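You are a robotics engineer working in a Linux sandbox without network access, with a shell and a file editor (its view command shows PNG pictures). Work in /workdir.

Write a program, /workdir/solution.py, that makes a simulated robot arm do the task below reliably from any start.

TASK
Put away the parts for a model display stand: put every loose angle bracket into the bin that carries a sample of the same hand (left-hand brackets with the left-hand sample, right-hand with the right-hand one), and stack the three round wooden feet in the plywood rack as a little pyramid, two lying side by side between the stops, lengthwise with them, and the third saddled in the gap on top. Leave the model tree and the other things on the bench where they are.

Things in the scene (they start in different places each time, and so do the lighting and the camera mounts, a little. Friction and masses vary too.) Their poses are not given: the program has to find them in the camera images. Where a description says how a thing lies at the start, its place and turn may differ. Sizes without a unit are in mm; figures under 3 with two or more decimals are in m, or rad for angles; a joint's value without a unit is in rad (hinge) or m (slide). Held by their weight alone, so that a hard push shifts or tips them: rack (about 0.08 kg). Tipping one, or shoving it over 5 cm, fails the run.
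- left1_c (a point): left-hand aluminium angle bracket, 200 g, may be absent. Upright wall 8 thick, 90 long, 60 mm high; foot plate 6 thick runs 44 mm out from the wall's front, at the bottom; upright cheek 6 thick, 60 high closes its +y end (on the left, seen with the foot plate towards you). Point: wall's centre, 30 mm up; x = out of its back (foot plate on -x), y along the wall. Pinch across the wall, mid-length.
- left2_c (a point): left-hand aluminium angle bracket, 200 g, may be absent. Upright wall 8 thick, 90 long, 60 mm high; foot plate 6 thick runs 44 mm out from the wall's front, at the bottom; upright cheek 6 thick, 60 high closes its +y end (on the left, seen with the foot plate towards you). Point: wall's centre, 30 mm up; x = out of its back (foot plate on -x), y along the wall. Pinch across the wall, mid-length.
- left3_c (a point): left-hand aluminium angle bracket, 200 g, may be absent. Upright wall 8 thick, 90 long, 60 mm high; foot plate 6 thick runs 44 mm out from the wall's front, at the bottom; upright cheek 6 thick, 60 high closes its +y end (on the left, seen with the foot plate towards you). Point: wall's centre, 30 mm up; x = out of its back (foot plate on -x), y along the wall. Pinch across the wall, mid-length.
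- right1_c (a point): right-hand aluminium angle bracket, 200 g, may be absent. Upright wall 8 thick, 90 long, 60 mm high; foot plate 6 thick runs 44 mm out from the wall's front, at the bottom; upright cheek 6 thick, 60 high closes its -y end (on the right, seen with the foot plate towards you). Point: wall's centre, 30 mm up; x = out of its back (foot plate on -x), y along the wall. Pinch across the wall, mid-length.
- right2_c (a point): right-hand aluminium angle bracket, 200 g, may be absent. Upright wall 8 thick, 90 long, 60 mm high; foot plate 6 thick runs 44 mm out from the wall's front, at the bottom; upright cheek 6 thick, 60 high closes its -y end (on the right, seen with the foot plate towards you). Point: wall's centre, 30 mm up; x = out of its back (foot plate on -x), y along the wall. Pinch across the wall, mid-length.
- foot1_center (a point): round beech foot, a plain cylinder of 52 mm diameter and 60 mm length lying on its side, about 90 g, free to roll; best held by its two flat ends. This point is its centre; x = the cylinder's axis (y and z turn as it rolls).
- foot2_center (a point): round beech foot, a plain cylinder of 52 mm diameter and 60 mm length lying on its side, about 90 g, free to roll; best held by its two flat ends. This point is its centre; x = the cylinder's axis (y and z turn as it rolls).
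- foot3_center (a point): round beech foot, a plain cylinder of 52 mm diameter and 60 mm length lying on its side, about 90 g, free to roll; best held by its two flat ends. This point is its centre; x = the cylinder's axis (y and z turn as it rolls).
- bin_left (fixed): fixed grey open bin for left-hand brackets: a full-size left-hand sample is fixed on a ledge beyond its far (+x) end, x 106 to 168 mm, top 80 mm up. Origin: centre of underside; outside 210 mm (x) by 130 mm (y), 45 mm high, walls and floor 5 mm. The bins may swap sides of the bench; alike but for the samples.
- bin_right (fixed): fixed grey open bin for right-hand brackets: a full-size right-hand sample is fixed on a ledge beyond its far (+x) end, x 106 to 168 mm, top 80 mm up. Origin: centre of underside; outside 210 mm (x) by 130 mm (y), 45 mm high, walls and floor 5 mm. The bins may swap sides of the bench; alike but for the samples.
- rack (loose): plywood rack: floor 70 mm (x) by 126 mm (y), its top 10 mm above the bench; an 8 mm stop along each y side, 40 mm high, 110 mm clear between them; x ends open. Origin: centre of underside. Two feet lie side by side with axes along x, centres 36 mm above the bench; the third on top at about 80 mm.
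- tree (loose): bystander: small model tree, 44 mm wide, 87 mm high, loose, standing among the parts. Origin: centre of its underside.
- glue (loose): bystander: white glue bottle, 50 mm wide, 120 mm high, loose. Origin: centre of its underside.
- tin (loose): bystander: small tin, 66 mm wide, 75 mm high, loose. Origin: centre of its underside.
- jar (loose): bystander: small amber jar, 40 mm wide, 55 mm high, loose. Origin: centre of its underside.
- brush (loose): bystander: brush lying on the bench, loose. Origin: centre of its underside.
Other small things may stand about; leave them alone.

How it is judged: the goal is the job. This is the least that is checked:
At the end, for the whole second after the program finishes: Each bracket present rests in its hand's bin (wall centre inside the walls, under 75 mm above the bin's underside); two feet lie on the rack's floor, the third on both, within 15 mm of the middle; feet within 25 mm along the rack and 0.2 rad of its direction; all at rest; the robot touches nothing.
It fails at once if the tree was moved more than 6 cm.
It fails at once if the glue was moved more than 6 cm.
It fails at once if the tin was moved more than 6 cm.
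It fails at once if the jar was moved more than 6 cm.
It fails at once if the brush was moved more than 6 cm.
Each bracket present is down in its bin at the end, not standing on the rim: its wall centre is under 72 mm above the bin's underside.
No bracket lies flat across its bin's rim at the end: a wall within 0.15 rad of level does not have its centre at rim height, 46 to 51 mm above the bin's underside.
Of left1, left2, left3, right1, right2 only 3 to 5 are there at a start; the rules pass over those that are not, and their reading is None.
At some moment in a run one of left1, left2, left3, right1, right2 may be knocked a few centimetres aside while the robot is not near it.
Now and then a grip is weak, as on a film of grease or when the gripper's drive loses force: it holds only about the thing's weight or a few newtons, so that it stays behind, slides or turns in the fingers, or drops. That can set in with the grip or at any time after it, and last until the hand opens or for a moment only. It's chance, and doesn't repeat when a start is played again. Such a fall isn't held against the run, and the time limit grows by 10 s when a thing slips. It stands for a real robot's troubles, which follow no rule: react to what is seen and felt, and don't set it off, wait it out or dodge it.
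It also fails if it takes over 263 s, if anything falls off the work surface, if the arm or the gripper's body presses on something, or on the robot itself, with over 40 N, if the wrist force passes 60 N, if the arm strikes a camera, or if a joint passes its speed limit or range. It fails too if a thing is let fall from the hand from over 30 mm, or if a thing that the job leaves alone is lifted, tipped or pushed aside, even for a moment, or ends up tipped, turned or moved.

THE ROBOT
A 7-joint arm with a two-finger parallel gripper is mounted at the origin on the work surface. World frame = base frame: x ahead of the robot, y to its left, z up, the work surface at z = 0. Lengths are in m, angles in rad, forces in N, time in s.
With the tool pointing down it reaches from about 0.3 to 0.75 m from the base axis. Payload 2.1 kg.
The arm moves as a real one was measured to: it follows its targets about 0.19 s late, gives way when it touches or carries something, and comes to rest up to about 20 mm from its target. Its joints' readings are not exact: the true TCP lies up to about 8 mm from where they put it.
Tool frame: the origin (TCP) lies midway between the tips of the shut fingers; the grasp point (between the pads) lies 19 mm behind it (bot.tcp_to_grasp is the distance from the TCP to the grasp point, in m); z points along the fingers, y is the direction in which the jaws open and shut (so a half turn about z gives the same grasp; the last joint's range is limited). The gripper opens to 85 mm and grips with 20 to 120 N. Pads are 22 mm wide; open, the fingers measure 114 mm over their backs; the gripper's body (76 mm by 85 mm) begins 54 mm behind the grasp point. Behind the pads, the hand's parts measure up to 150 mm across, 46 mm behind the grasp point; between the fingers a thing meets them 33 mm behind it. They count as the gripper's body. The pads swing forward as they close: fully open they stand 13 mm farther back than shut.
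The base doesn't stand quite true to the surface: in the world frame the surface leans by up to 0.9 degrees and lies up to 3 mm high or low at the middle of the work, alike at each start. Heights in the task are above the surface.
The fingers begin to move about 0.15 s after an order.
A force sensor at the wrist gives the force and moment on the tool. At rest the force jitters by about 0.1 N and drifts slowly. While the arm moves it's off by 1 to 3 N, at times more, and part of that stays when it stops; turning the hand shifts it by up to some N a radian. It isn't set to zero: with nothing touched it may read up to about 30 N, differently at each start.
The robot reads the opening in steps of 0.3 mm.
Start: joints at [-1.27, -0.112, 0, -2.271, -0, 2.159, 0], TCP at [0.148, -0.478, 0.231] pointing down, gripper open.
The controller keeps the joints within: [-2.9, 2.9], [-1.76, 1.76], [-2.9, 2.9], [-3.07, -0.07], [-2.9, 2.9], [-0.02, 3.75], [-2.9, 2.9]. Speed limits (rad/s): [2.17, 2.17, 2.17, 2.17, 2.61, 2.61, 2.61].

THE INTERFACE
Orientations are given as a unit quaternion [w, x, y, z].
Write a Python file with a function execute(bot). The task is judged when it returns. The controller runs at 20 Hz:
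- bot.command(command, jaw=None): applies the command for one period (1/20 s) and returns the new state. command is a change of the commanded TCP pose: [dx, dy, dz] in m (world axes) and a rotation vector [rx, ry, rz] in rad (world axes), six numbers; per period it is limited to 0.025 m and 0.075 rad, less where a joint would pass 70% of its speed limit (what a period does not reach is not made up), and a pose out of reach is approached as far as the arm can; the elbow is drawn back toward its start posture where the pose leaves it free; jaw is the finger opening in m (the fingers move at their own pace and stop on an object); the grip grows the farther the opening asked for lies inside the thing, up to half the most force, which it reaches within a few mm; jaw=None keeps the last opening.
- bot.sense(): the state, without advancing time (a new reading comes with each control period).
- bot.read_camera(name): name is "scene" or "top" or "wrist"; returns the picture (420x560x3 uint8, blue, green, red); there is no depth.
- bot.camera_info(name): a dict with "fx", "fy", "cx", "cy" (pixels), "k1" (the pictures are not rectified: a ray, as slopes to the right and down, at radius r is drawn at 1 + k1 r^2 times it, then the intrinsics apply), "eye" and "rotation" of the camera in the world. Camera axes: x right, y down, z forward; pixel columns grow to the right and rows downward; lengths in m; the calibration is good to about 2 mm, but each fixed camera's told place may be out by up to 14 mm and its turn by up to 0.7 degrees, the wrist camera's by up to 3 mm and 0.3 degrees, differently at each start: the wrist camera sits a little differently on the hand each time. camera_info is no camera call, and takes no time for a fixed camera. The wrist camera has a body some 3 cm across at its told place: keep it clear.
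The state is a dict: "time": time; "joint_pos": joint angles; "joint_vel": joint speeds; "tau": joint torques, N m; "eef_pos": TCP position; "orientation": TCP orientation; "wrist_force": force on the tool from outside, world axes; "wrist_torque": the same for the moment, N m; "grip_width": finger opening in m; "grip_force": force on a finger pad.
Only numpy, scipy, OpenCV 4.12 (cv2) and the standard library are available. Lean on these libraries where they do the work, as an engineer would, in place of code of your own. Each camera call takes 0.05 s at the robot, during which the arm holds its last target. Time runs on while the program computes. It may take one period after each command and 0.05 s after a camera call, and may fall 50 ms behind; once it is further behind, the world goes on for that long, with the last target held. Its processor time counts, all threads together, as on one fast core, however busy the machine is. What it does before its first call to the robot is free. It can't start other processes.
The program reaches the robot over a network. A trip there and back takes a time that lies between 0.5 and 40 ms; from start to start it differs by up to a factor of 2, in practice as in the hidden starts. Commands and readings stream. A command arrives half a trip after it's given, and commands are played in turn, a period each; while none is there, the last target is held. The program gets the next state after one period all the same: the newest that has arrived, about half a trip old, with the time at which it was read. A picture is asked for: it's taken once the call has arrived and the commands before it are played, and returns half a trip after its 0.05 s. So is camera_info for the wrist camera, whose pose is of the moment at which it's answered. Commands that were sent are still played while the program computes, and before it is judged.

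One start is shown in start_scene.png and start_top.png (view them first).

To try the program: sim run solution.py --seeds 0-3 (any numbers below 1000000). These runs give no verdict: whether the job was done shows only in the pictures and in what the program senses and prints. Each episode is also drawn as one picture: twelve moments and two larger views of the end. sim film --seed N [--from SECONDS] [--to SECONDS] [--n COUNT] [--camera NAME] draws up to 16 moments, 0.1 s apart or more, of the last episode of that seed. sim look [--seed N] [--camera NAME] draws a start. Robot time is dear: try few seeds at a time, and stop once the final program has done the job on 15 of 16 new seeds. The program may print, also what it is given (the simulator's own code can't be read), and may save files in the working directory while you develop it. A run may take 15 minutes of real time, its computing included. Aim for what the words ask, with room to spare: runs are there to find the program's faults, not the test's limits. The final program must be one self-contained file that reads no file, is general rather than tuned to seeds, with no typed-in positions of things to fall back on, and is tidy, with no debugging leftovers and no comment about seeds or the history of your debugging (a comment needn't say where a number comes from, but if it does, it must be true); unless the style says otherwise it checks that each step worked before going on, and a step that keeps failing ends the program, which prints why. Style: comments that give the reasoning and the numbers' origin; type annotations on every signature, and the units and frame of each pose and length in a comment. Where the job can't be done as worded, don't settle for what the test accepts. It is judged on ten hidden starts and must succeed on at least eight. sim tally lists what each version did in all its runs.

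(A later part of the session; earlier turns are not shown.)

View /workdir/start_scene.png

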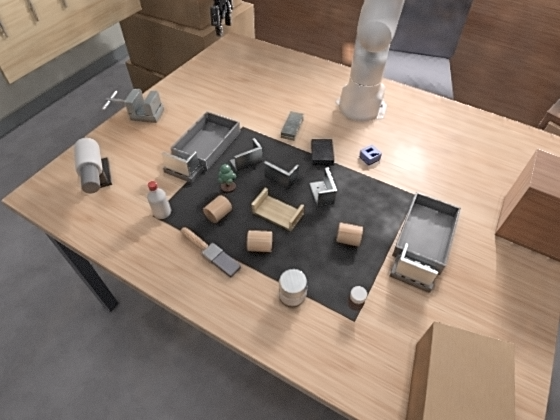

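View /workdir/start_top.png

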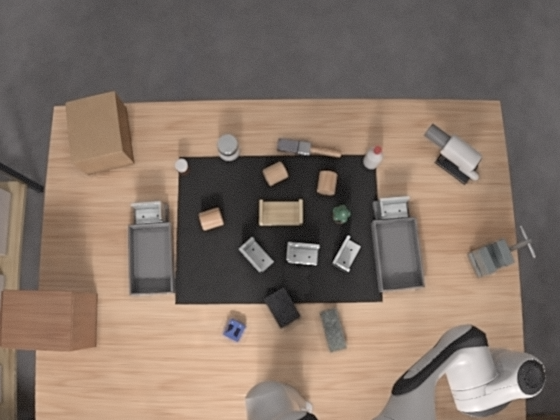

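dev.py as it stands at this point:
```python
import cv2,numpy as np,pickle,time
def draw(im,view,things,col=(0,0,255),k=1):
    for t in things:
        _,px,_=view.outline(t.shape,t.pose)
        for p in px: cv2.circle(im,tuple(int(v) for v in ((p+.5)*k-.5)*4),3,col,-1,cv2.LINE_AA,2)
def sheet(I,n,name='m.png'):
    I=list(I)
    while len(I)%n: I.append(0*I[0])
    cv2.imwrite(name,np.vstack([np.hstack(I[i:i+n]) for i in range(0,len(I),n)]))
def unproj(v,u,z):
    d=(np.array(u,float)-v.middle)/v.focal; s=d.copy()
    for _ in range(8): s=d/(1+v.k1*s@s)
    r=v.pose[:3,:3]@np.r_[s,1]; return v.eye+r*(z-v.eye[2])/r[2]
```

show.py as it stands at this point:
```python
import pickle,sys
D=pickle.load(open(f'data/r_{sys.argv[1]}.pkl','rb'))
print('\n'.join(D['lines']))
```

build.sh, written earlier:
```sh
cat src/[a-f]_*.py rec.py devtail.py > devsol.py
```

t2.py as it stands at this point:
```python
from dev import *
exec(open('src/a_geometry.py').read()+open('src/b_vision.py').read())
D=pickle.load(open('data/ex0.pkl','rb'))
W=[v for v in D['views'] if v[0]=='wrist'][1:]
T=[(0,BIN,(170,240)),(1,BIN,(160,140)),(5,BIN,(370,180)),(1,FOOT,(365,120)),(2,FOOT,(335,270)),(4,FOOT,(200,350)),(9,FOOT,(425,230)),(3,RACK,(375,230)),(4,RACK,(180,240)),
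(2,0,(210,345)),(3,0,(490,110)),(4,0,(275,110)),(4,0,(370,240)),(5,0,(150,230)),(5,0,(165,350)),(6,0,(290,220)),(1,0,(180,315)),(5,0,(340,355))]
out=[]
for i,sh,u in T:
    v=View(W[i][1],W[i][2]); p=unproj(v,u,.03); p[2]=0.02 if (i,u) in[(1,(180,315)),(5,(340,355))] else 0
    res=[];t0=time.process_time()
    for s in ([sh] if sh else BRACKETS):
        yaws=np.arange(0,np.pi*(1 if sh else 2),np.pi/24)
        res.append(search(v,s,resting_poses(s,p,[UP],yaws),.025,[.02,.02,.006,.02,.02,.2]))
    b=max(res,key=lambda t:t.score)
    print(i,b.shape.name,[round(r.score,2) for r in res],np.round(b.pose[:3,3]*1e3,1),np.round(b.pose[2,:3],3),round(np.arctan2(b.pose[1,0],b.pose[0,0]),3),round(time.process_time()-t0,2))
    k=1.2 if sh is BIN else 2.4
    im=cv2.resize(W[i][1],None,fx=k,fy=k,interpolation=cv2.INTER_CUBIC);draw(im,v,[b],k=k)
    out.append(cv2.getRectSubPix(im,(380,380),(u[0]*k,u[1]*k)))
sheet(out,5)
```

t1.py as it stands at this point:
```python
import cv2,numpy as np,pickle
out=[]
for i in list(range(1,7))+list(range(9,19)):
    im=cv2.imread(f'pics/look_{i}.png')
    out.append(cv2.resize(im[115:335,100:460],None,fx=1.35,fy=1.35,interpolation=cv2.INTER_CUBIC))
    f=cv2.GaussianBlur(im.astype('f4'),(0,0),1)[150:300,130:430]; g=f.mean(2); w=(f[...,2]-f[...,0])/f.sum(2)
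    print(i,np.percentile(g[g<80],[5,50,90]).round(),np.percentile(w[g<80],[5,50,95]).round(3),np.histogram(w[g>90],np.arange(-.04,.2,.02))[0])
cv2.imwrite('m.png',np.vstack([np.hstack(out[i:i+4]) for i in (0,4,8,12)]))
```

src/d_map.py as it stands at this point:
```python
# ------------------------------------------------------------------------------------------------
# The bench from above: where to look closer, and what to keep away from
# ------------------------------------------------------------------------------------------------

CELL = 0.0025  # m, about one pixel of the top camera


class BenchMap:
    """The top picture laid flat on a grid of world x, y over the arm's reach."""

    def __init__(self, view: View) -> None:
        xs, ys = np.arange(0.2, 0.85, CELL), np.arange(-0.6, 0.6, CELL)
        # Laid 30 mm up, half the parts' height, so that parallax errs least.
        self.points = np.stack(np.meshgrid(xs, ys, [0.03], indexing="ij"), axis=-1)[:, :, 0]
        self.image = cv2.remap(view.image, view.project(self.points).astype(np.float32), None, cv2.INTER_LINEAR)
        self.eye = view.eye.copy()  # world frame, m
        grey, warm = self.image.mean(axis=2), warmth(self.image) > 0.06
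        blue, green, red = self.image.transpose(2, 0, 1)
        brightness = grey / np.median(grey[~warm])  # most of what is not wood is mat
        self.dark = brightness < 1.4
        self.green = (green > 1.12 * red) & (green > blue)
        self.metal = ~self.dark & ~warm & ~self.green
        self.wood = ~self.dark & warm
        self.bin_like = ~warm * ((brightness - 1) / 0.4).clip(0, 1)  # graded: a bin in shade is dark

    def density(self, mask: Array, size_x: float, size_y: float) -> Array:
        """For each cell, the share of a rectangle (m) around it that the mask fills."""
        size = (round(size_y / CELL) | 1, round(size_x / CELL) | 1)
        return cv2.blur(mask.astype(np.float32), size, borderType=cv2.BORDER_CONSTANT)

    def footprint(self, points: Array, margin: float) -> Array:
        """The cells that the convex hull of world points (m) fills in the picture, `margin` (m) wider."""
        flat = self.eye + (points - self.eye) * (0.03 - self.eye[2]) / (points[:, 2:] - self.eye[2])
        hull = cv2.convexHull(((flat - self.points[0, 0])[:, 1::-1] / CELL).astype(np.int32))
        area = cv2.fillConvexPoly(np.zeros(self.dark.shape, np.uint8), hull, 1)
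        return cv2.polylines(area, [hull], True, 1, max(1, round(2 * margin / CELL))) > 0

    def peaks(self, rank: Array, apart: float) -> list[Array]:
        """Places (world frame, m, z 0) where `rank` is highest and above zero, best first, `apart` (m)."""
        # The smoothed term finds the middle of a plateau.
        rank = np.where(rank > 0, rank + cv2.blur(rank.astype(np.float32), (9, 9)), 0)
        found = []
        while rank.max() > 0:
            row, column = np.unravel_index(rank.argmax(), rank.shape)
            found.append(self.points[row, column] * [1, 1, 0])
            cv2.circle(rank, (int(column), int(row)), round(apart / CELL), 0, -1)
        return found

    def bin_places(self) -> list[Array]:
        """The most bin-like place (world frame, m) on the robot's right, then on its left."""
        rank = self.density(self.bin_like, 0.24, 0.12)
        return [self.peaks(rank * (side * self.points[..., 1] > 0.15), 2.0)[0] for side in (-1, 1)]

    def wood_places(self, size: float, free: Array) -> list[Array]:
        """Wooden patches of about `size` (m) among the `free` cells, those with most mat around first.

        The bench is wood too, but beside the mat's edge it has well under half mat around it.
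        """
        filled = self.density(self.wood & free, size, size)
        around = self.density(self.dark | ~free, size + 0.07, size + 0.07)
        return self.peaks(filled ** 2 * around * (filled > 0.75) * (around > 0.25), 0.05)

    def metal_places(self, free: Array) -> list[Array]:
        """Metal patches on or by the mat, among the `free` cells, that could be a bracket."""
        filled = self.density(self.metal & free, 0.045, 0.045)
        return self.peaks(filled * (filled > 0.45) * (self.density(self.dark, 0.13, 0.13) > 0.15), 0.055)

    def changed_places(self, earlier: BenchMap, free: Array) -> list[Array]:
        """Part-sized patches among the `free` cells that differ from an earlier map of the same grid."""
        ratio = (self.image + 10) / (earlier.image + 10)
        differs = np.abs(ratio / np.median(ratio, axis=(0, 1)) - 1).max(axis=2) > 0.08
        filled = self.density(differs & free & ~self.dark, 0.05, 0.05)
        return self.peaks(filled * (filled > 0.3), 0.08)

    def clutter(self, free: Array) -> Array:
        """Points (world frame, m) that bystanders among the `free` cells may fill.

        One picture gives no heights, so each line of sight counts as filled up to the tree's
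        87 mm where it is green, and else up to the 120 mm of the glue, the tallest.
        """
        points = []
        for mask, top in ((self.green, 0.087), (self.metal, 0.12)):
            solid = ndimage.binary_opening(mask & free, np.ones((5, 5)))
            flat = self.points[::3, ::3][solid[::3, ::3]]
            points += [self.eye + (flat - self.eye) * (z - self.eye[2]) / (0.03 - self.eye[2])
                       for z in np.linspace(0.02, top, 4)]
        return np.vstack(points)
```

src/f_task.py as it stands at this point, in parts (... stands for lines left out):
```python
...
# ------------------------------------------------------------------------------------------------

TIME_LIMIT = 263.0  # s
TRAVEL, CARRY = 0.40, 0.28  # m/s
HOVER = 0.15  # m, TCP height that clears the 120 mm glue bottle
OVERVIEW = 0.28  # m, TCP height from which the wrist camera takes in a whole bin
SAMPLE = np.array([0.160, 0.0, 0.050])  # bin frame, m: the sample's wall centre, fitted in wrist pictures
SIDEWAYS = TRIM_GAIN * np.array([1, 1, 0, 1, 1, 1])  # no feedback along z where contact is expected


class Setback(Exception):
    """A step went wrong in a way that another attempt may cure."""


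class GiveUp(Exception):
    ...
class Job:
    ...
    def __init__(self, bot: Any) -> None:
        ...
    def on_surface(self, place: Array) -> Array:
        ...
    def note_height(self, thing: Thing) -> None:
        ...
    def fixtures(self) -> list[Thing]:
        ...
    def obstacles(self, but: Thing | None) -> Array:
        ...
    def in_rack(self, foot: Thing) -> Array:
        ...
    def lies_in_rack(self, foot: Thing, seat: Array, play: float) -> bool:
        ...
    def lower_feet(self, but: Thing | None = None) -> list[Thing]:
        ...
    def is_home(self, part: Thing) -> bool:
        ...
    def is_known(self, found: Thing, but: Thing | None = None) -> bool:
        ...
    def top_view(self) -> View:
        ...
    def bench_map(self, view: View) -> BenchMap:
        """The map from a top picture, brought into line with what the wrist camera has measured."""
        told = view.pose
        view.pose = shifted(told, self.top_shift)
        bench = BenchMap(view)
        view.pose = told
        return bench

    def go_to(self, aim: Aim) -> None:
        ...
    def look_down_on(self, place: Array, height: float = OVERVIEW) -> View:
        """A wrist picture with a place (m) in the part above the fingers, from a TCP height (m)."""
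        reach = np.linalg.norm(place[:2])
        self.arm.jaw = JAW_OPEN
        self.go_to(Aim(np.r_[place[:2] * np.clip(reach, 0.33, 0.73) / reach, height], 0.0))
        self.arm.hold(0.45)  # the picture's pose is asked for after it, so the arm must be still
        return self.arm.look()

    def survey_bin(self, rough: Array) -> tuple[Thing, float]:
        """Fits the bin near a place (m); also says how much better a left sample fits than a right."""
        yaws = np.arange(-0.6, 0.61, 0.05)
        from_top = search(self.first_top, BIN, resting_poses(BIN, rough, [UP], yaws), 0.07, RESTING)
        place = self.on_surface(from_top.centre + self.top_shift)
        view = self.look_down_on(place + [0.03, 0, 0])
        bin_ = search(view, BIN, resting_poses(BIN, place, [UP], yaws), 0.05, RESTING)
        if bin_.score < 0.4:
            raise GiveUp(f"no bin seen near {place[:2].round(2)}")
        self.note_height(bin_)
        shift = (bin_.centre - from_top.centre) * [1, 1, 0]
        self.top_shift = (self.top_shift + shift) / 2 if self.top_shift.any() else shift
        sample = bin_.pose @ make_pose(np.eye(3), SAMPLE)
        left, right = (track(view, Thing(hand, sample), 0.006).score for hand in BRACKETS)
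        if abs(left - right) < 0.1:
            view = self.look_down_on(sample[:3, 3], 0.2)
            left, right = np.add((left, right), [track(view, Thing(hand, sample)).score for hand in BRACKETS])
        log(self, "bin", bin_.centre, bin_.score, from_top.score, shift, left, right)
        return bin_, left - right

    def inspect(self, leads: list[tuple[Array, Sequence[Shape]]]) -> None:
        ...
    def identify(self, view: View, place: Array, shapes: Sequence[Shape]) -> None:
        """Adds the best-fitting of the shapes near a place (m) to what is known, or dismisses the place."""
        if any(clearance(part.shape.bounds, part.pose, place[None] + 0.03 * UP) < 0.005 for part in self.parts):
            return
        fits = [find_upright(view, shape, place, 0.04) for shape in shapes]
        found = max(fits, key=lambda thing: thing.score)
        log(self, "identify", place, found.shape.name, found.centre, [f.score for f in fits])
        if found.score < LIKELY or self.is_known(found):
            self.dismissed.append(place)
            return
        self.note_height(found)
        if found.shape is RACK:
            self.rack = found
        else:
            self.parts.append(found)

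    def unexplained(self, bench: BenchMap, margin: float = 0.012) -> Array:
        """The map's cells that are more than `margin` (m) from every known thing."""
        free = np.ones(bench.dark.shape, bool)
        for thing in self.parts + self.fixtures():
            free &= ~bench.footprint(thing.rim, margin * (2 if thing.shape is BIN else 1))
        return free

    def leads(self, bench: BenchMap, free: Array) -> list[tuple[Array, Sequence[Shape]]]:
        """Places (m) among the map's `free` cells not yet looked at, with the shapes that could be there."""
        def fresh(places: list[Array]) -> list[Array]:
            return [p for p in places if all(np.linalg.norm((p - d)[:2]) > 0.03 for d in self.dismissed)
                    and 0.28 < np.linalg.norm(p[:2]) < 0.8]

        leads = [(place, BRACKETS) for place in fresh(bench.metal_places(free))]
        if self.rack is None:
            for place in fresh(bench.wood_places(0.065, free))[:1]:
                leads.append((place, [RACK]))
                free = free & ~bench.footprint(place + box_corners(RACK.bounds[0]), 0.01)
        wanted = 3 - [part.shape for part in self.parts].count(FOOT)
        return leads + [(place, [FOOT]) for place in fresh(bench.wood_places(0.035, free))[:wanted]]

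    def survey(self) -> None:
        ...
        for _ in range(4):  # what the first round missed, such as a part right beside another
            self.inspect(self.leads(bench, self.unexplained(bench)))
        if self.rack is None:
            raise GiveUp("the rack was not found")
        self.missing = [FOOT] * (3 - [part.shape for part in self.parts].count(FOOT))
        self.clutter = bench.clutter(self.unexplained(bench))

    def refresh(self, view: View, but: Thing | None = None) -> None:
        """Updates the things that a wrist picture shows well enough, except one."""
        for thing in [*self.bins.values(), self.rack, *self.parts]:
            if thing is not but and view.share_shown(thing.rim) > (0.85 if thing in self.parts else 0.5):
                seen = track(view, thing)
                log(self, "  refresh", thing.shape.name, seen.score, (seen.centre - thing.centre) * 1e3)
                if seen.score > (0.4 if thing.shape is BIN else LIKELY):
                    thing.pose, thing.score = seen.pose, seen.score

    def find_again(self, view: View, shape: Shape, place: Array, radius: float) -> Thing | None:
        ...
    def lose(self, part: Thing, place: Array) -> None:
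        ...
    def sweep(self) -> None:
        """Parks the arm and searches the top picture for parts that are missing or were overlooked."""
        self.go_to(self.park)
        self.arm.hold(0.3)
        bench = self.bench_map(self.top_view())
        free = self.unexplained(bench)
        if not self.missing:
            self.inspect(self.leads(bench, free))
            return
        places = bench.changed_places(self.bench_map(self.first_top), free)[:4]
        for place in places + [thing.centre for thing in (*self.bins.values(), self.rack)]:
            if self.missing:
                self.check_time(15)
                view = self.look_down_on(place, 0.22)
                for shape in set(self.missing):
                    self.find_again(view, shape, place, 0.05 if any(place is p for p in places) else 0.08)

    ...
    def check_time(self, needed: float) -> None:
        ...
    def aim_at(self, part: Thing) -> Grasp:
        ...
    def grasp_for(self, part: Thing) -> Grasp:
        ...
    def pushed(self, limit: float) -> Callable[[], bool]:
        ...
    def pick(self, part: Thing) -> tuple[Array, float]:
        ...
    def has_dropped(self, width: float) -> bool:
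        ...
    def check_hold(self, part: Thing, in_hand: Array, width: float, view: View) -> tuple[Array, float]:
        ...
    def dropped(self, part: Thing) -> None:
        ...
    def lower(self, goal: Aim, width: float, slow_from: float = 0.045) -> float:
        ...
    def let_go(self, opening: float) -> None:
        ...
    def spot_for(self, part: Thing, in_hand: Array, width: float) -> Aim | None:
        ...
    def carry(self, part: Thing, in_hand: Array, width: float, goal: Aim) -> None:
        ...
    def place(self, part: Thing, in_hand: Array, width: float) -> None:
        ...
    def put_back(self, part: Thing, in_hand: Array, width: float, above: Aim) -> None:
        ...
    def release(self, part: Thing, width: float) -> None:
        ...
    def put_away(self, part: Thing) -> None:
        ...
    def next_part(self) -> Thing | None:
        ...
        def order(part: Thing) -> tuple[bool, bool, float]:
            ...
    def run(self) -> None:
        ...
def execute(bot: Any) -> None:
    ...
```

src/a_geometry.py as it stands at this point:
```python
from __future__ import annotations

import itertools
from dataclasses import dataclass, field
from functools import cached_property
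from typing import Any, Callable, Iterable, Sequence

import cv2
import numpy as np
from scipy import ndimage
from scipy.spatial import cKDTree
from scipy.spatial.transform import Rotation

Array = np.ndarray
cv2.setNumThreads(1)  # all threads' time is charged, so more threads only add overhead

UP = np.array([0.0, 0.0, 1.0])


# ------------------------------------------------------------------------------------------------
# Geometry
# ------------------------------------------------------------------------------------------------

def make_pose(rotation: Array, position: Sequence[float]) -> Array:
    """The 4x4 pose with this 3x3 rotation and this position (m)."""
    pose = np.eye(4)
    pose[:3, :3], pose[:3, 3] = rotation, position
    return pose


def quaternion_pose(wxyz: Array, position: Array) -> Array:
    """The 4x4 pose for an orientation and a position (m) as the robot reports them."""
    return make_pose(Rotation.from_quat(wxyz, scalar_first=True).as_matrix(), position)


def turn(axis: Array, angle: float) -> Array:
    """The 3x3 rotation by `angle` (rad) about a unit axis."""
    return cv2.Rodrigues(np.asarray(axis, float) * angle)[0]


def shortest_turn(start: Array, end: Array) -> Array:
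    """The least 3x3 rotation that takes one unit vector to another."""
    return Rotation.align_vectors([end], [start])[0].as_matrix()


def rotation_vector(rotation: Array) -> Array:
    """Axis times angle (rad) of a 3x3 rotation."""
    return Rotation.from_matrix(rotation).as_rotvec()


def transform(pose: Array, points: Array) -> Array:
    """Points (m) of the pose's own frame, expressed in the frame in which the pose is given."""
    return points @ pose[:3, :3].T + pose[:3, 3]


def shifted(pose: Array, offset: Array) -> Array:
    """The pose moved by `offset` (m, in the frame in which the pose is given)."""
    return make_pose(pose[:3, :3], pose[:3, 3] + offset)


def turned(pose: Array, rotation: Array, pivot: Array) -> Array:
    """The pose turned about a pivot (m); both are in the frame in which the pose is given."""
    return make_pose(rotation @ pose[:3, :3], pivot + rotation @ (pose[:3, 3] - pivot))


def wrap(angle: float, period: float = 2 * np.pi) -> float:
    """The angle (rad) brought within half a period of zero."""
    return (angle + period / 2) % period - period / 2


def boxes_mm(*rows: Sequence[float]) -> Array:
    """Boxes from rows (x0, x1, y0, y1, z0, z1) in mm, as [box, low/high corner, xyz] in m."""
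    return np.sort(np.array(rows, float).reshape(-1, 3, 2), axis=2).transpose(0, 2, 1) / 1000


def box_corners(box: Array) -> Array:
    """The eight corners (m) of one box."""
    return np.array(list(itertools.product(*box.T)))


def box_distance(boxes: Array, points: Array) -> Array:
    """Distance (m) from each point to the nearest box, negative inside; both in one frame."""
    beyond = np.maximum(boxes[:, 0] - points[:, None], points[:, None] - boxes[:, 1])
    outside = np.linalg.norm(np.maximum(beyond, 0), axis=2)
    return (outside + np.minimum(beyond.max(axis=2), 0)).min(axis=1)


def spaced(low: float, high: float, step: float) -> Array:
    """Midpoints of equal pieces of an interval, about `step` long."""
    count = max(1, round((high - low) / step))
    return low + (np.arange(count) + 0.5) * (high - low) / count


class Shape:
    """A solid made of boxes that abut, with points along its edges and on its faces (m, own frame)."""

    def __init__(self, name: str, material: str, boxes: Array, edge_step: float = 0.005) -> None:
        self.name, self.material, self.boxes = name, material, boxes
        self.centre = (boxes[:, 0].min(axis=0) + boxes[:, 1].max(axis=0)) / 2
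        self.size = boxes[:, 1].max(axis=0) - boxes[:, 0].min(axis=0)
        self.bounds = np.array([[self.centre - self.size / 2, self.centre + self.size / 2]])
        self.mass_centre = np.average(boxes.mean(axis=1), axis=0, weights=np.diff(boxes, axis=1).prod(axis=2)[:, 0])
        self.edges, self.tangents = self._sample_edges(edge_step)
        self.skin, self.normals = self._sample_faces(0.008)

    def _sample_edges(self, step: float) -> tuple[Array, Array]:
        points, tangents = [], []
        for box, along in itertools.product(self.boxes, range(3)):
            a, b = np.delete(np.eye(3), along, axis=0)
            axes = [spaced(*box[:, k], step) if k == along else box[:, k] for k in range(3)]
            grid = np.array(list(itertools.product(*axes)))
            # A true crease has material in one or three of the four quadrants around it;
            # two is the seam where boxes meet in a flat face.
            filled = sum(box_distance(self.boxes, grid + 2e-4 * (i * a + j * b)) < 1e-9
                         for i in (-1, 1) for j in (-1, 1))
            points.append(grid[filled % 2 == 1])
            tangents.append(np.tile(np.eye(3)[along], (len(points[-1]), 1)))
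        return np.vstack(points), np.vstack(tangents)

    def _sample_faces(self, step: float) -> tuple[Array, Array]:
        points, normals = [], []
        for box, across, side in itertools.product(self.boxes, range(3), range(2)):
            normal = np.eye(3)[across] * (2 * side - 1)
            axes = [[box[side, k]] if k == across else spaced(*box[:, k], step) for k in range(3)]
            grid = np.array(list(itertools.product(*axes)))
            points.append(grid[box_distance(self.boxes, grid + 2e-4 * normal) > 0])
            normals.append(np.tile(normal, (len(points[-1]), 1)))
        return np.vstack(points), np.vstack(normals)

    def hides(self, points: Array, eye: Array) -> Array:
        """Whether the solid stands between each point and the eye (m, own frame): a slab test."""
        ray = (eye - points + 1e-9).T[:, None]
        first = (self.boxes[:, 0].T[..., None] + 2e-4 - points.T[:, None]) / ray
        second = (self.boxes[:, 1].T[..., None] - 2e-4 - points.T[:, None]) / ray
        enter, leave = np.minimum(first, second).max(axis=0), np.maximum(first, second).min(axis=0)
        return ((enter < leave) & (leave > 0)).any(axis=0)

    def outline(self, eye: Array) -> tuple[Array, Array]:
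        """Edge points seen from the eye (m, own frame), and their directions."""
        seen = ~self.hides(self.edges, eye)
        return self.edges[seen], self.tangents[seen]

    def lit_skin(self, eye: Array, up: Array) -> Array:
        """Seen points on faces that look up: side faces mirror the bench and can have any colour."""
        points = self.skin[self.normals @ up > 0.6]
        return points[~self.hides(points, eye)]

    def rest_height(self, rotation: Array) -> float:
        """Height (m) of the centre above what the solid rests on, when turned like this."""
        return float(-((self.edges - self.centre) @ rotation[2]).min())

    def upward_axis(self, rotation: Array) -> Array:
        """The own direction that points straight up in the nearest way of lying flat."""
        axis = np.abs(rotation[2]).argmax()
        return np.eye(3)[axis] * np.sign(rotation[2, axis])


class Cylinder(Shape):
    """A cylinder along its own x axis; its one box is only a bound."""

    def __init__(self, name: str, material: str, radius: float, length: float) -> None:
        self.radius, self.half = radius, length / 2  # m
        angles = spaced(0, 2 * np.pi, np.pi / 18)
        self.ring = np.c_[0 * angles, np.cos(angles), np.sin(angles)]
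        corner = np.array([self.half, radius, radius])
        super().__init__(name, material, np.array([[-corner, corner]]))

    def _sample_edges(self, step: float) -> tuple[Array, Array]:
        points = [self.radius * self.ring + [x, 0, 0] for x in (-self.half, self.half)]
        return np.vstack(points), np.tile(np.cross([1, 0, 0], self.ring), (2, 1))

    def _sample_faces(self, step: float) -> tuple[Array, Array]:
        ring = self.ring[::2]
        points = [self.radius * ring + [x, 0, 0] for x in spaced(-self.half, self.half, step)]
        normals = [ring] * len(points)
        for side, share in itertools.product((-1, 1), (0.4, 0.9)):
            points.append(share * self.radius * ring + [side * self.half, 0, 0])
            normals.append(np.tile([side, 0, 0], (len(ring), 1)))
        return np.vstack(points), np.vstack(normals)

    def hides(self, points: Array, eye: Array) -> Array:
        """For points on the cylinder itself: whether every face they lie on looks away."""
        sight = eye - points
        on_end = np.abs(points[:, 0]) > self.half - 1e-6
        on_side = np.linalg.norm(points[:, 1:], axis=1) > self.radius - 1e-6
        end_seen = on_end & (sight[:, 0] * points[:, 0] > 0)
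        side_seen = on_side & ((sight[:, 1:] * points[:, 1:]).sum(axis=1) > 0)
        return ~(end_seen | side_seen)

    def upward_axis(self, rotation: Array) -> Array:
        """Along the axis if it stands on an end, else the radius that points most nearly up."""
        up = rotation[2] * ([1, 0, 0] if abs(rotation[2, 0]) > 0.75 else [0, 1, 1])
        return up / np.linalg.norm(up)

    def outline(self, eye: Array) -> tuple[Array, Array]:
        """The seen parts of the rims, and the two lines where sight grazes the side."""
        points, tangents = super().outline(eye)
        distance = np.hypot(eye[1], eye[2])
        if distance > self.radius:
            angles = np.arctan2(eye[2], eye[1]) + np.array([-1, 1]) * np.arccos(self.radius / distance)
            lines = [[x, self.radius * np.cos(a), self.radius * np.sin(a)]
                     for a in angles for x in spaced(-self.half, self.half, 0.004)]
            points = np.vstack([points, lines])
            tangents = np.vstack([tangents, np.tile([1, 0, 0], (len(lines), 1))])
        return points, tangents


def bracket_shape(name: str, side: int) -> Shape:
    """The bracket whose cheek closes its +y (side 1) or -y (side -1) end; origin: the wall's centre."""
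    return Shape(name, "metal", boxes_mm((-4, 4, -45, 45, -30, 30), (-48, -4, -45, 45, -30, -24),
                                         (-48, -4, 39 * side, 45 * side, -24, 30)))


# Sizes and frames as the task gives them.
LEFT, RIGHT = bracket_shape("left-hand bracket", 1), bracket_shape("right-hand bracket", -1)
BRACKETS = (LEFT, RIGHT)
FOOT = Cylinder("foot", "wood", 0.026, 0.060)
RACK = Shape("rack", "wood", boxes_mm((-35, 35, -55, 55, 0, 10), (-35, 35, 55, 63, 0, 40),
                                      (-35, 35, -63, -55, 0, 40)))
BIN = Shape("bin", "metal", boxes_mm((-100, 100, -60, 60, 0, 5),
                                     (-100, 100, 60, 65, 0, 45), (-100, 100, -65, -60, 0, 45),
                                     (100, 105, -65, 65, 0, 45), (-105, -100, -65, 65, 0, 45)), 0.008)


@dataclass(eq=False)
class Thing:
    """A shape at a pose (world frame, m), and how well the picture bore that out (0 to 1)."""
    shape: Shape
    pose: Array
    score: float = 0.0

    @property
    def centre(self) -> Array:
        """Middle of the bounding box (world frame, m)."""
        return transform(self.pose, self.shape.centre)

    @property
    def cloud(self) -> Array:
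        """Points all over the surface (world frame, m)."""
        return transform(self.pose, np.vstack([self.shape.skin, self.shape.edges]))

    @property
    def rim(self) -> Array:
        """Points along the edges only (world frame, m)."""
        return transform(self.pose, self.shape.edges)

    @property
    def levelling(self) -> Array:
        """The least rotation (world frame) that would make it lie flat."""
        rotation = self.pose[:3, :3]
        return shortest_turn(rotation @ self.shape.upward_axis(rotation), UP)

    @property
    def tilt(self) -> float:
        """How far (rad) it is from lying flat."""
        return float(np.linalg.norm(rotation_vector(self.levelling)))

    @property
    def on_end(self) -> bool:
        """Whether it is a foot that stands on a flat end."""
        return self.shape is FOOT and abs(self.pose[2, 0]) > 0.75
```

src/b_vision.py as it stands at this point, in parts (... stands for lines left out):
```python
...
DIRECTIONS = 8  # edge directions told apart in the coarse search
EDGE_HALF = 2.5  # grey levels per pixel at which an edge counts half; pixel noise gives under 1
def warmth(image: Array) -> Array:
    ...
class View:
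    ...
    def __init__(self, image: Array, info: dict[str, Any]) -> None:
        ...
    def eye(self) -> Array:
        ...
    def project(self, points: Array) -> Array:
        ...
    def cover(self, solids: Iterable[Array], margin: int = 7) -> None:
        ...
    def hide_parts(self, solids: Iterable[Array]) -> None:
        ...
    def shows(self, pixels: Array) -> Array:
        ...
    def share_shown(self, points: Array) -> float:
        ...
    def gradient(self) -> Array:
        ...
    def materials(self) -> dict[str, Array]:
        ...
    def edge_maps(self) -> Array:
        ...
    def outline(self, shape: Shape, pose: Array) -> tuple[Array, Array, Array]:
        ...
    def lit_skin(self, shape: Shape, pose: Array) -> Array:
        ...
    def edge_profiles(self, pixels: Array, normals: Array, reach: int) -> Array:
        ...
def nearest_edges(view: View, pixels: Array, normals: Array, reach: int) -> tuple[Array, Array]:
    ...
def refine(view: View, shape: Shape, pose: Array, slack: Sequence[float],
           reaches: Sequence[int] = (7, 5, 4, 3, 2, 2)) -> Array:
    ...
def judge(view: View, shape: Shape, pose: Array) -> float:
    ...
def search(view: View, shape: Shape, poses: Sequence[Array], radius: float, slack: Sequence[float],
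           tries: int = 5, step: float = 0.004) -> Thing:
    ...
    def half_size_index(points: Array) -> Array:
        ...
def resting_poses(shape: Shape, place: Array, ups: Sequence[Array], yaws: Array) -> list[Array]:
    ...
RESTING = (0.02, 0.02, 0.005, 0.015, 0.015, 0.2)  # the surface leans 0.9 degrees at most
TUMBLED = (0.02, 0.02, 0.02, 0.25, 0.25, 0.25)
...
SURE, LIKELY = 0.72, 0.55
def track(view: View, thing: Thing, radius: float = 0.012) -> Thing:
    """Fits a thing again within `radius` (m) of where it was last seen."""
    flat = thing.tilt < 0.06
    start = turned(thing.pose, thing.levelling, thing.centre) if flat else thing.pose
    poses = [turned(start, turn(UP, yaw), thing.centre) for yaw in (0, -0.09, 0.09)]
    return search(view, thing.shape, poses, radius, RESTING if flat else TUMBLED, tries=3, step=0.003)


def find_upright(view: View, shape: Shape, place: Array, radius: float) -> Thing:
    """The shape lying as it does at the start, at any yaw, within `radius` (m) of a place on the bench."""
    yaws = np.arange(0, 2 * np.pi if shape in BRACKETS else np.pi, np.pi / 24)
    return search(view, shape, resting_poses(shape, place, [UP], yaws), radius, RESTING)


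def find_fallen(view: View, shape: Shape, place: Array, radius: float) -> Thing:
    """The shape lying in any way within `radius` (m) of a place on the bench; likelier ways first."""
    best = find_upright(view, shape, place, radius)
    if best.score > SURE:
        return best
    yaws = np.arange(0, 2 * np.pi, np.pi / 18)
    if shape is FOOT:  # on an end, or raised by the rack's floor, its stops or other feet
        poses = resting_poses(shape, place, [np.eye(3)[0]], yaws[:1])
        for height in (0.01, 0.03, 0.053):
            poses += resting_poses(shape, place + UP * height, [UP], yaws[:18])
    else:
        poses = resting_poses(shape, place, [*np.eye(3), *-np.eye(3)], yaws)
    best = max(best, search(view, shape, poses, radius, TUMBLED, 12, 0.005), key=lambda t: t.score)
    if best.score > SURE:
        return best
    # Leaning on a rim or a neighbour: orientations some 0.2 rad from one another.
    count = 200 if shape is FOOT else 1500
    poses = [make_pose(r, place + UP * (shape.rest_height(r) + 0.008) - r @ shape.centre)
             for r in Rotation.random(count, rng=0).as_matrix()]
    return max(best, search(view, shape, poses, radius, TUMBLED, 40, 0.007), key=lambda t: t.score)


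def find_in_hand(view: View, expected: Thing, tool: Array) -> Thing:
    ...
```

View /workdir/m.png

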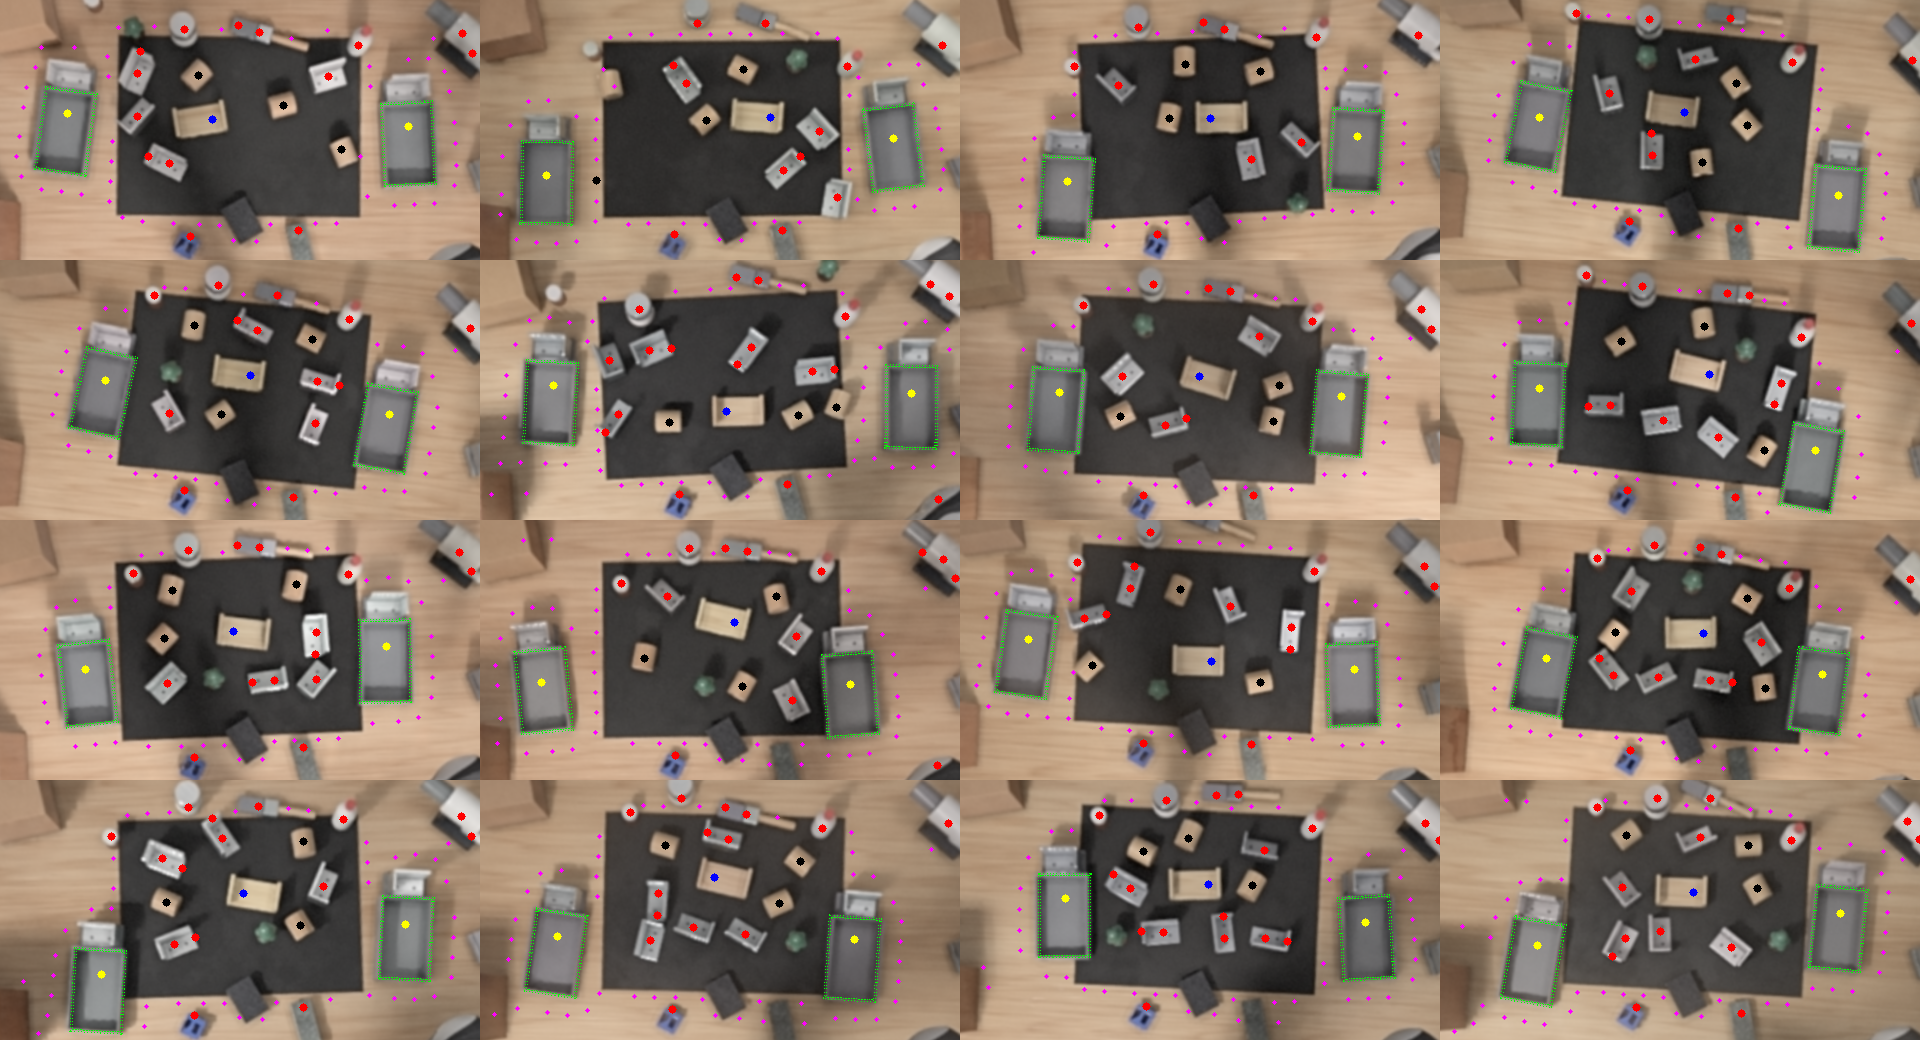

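```bash
cd /workdir; sed -i 's/around = self.density(self.dark | ~free, size/around = self.density(self.dark, size/; s/(around > 0.25)/(around > 0.15)/' src/d_map.py; sh build.sh; cat > t4.py <<'E'
from dev import *
exec(open('devsol.py').read())
D=pickle.load(open('data/ex0.pkl','rb'))
out=[]
for i in list(range(1,7))+list(range(9,19)):
    v=View(cv2.imread(f'pics/look_{i}.png'),D['views'][1][2]); m=BenchMap(v)
    im=m.image.astype('u1').copy()
    def txt(t,c):
        p=((t.centre-m.points[0,0])[1::-1]/CELL).astype(int); cv2.putText(o,str(int(t.score*100)),(int(479-p[0]-10),int(259-p[1]+5)),0,.5,c,2)
    o=im[::-1,::-1].copy()
    free=np.ones(m.dark.shape,bool)
    for p in m.bin_places():
        b=search(v,BIN,resting_poses(BIN,p,[UP],np.arange(-.6,.61,.05)),.07,RESTING)
        free&=~m.footprint(b.rim,.024)&~m.footprint(Thing(LEFT,b.pose@make_pose(np.eye(3),SAMPLE)).rim,.012)
    t0=time.process_time()
    def fit(s,p,r,a): return search(v,s,resting_poses(s,p,[UP],np.arange(0,a,np.pi/12)),r,RESTING,3)
    for p in m.metal_places(free):
        if np.linalg.norm(p)<.8: txt(max((fit(s,p,.025,2*np.pi) for s in BRACKETS),key=lambda t:t.score),(0,0,255))
    r=fit(RACK,m.wood_places(.065,free)[0],.04,np.pi); txt(r,(255,0,0))
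    free&=~m.footprint(r.rim,.01)
    for p in m.wood_places(.035,free)[:12]: txt(fit(FOOT,p,.025,np.pi),(0,160,0))
    print(round(time.process_time()-t0,1),end=' ')
    out.append(o)
sheet(out,4)
E
python t4.py
```

View /workdir/m.png

```text
3.6 3.3 2.5 2.1 3.4 3.9 3.0 3.8 3.6 2.2 1.9 2.7 3.7 3.5 3.1 2.7
```

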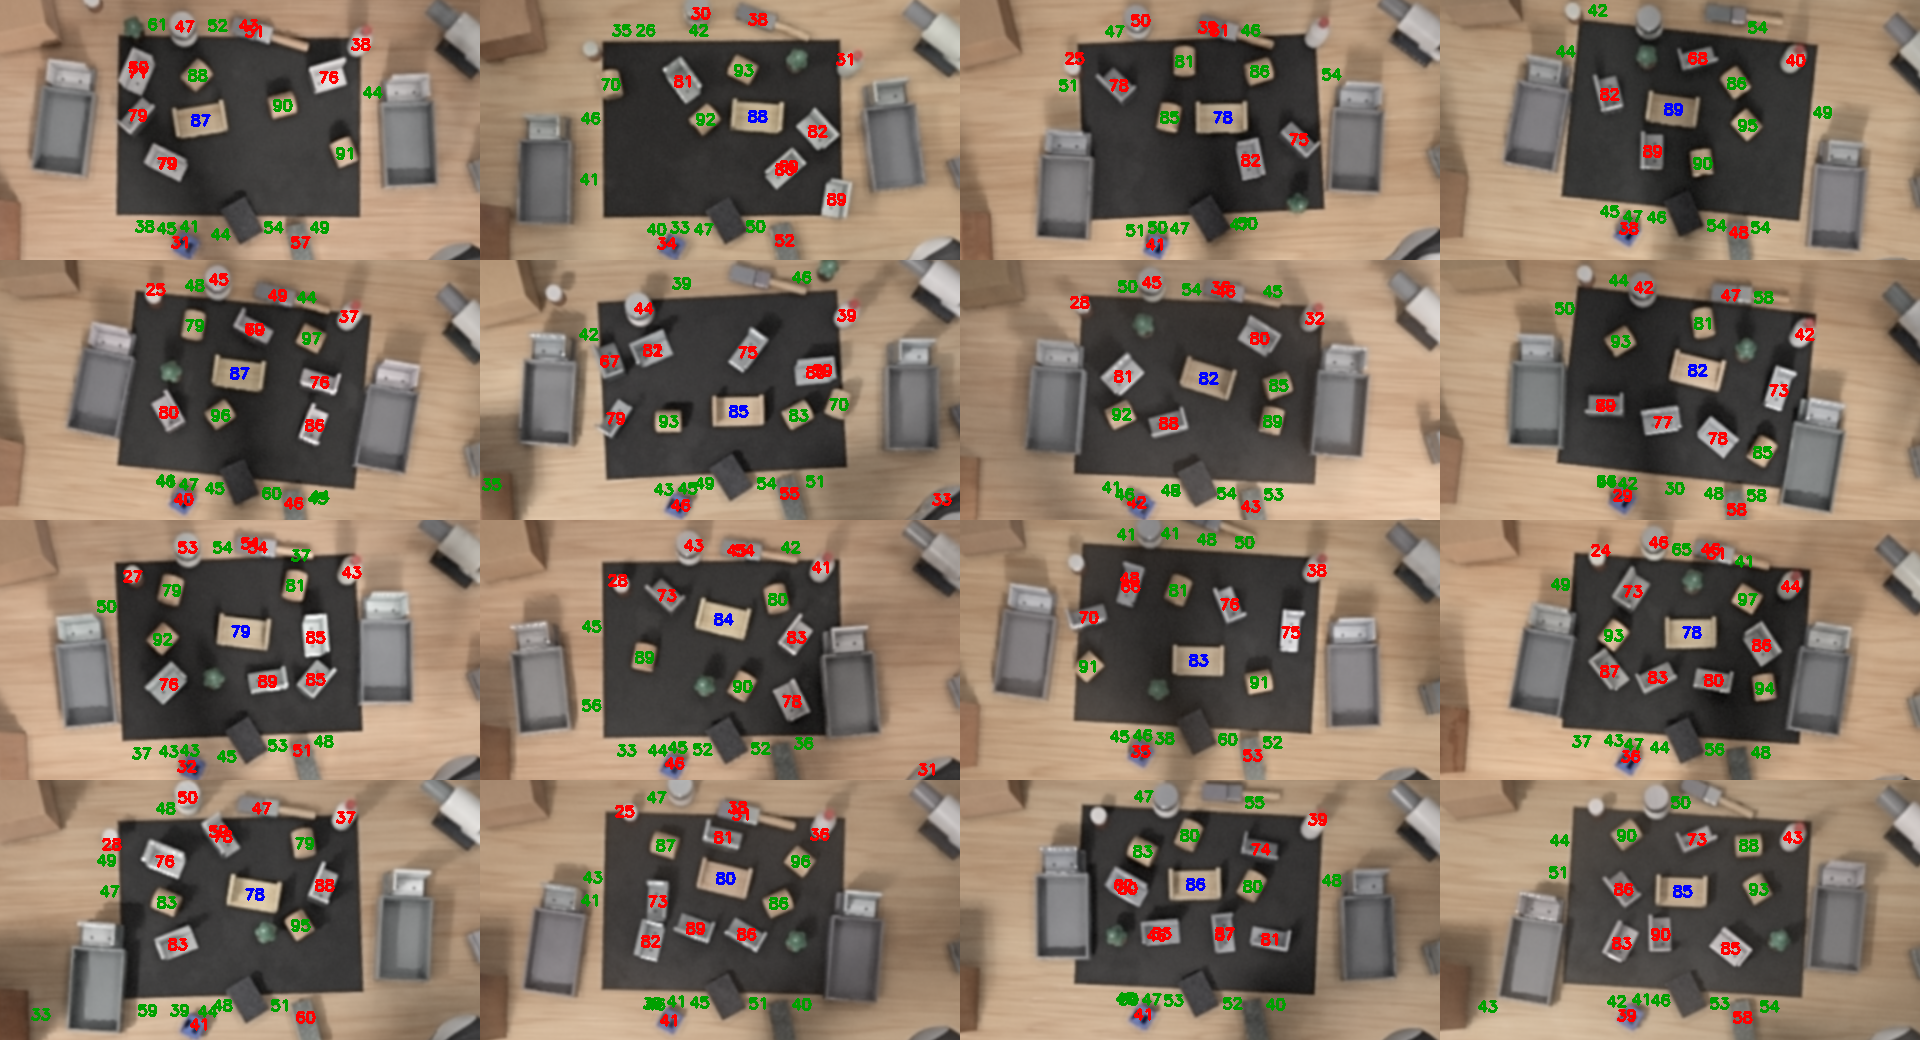

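```bash
cd /workdir; python - <<'E'
s=open('src/f_task.py').read()
def rep(a,b,n=1):
    global s
    assert s.count(a)>=1,a
    s=s.replace(a,b)
def between(a,b,new):
    global s
    i=s.index(a);j=s.index(b,i); s=s[:i]+new+s[j:]
between("        told = view.pose","    def go_to",'''        view = copy.copy(view)
        view.pose = shifted(view.pose, self.top_shift)
        return BenchMap(view)

''')
between("    def survey_bin","        place = self.on_surface",'''    def survey_bin(self, from_top: Thing) -> tuple[Thing, float]:
        """Fits a bin seen from above; also says how much better a left sample fits than a right one."""
''')
rep("resting_poses(BIN, place, [UP], yaws), 0.05","resting_poses(BIN, place, [UP], BIN_YAWS), 0.05")
rep("SIDEWAYS =","BIN_YAWS = np.arange(-0.6, 0.61, 0.05)  # rad; a bin's +x end is its far one\nSIDEWAYS =")
between("    def leads(","    def refresh",'''    def leads(self, bench: BenchMap) -> list[tuple[Array, Sequence[Shape]]]:
        """Places (m) on the map worth a closer look, with the shapes that could be there."""
        free, leads = self.unexplained(bench), []

        def is_fresh(place: Array) -> bool:
            tried = self.dismissed + [lead[0] for lead in leads]
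            return 0.28 < np.linalg.norm(place[:2]) < 0.8 and all(np.linalg.norm((place - p)[:2]) > 0.03 for p in tried)

        def fit(shape: Shape, place: Array) -> Thing:
            return find_upright(bench.view, shape, self.on_surface(place), 0.04 if shape is RACK else 0.025, rough=True)

        # From above, brackets scored 0.67 or more and bystanders 0.6 or less; doubtful ones get a look.
        for place in filter(is_fresh, bench.metal_places(free)):
            found = max((fit(hand, place) for hand in BRACKETS), key=lambda thing: thing.score)
            if found.score < 0.55:
                self.dismissed.append(place)
            elif is_fresh(found.centre):
                leads.append((found.centre, BRACKETS))
                self.dismissed.append(place)
        if self.rack is None:
            for place in list(filter(is_fresh, bench.wood_places(0.065, free)))[:1]:
                rack = fit(RACK, place)
                leads.append((rack.centre, [RACK]))
                free &= ~bench.footprint(rack.rim, 0.01)
        wanted, feet = 3 - [part.shape for part in self.parts].count(FOOT), []
        for place in bench.wood_places(0.035, free)[:20]:
            if sum(foot.score > SURE for foot in feet) < wanted:
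                found = fit(FOOT, place)
                if is_fresh(found.centre) and all(np.linalg.norm(found.centre - f.centre) > 0.04 for f in feet):
                    feet.append(found)
        return leads + [(foot.centre, [FOOT]) for foot in sorted(feet, key=lambda foot: -foot.score)[:wanted]]

    def survey(self) -> None:
        """Finds the bins and their hands, the rack, the parts and the bystanders."""
        rough = [search(self.first_top, BIN, resting_poses(BIN, place, [UP], BIN_YAWS), 0.07, RESTING)
                 for place in self.bench_map(self.first_top).bin_places()]
        near_bin, near_vote = self.survey_bin(rough[0])
        self.bins = {LEFT: near_bin, RIGHT: Thing(BIN, shifted(rough[1].pose, self.top_shift))}  # hands: below
        self.inspect(self.leads(self.bench_map(self.first_top)))
        far_bin, far_vote = self.survey_bin(rough[1])
        # One bin is of each hand, so the two samples are weighed against each other.
        self.bins = {LEFT: near_bin, RIGHT: far_bin} if near_vote > far_vote else {LEFT: far_bin, RIGHT: near_bin}
        bench = self.bench_map(self.first_top)
        for _ in range(3):  # what the first round missed, such as a part right beside another
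            self.inspect(self.leads(bench))
        if self.rack is None:
            raise GiveUp("the rack was not found")
        self.missing = [FOOT] * (3 - [part.shape for part in self.parts].count(FOOT))
        self.clutter = bench.clutter(self.unexplained(bench))

''')
rep('''        free = self.unexplained(bench)
        if not self.missing:
            self.inspect(self.leads(bench, free))
            return
        places = bench.changed_places(self.bench_map(self.first_top), free)[:4]''','''        if not self.missing:
            self.inspect(self.leads(bench))
            return
        places = bench.changed_places(self.bench_map(self.first_top), self.unexplained(bench))[:4]''')
rep('''            elif is_fresh(found.centre):
                leads.append((found.centre, BRACKETS))
                self.dismissed.append(place)
''','''            elif is_fresh(found.centre):
                leads.append((found.centre, BRACKETS))
''')
rep("place[None] + 0.03 * UP) < 0.005","place[None] + 0.03 * UP) < 0.0")
open('src/f_task.py','w').write(s)
s=open('src/d_map.py').read()
rep("self.eye = view.eye.copy()  # world frame, m","self.view, self.eye = view, view.eye")
open('src/d_map.py','w').write(s)
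s=open('src/a_geometry.py').read()
rep("import itertools","import copy\nimport itertools")
open('src/a_geometry.py','w').write(s)
s=open('src/b_vision.py').read()
between("def find_upright","def find_fallen",'''def find_upright(view: View, shape: Shape, place: Array, radius: float, rough: bool = False) -> Thing:
    """The shape lying as it does at the start, at any yaw, within `radius` (m) of a place on the bench."""
    yaws = np.arange(0, 2 * np.pi if shape in BRACKETS else np.pi, np.pi / (12 if rough else 24))
    return search(view, shape, resting_poses(shape, place, [UP], yaws), radius, RESTING, 3 if rough else 5)


''')
open('src/b_vision.py','w').write(s)
E
sh build.sh; sim run devsol.py --seeds 0; python show.py aebd5
```

```text
seed 0: ran (16.86 s, 2.3 s of it while the program computed)
  peaks (forces smoothed over 0.04 s; joint_speed as a share of its limit): {'wrist_N': 2.2, 'joint_speed': 0.69}
  printed:
    stopped: no bin seen near [0.52 0.42]
    saved aebd5
seed 0 drawn, picture: /workdir/pics/film_3_0.png
1 run
3.9 v2 bin [0.485 -0.436 0.026] 0.605 0.734 [-0.006 -0.015 0.000] 1.371 1.550
6.2 v3 identify [0.461 -0.277 0.002] foot [0.469 -0.275 0.032] [0.985]
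6.2 v3 identify [0.581 -0.122 0.005] foot [0.584 -0.119 0.031] [0.953]
7.6 v4 identify [0.649 -0.237 0.004] left-hand bracket [0.658 -0.234 0.038] [0.860 0.646]
9.7 v5 identify [0.238 -0.165 0.003] left-hand bracket [0.251 -0.163 0.032] [0.453 0.434]
12.0 v6 identify [0.544 0.083 0.006] rack [0.554 0.091 0.028] [0.892]
12.0 v6 identify [0.655 0.092 0.007] foot [0.663 0.101 0.032] [0.907]
12.0 v6 identify [0.554 0.242 0.007] right-hand bracket [0.560 0.247 0.038] [0.788 0.920]
12.0 v6 identify [0.663 0.240 0.007] right-hand bracket [0.668 0.248 0.038] [0.637 0.747]
13.7 v7 identify [0.435 0.167 0.006] left-hand bracket [0.442 0.173 0.040] [0.870 0.692]
## stopped: no bin seen near [0.52 0.42]
```

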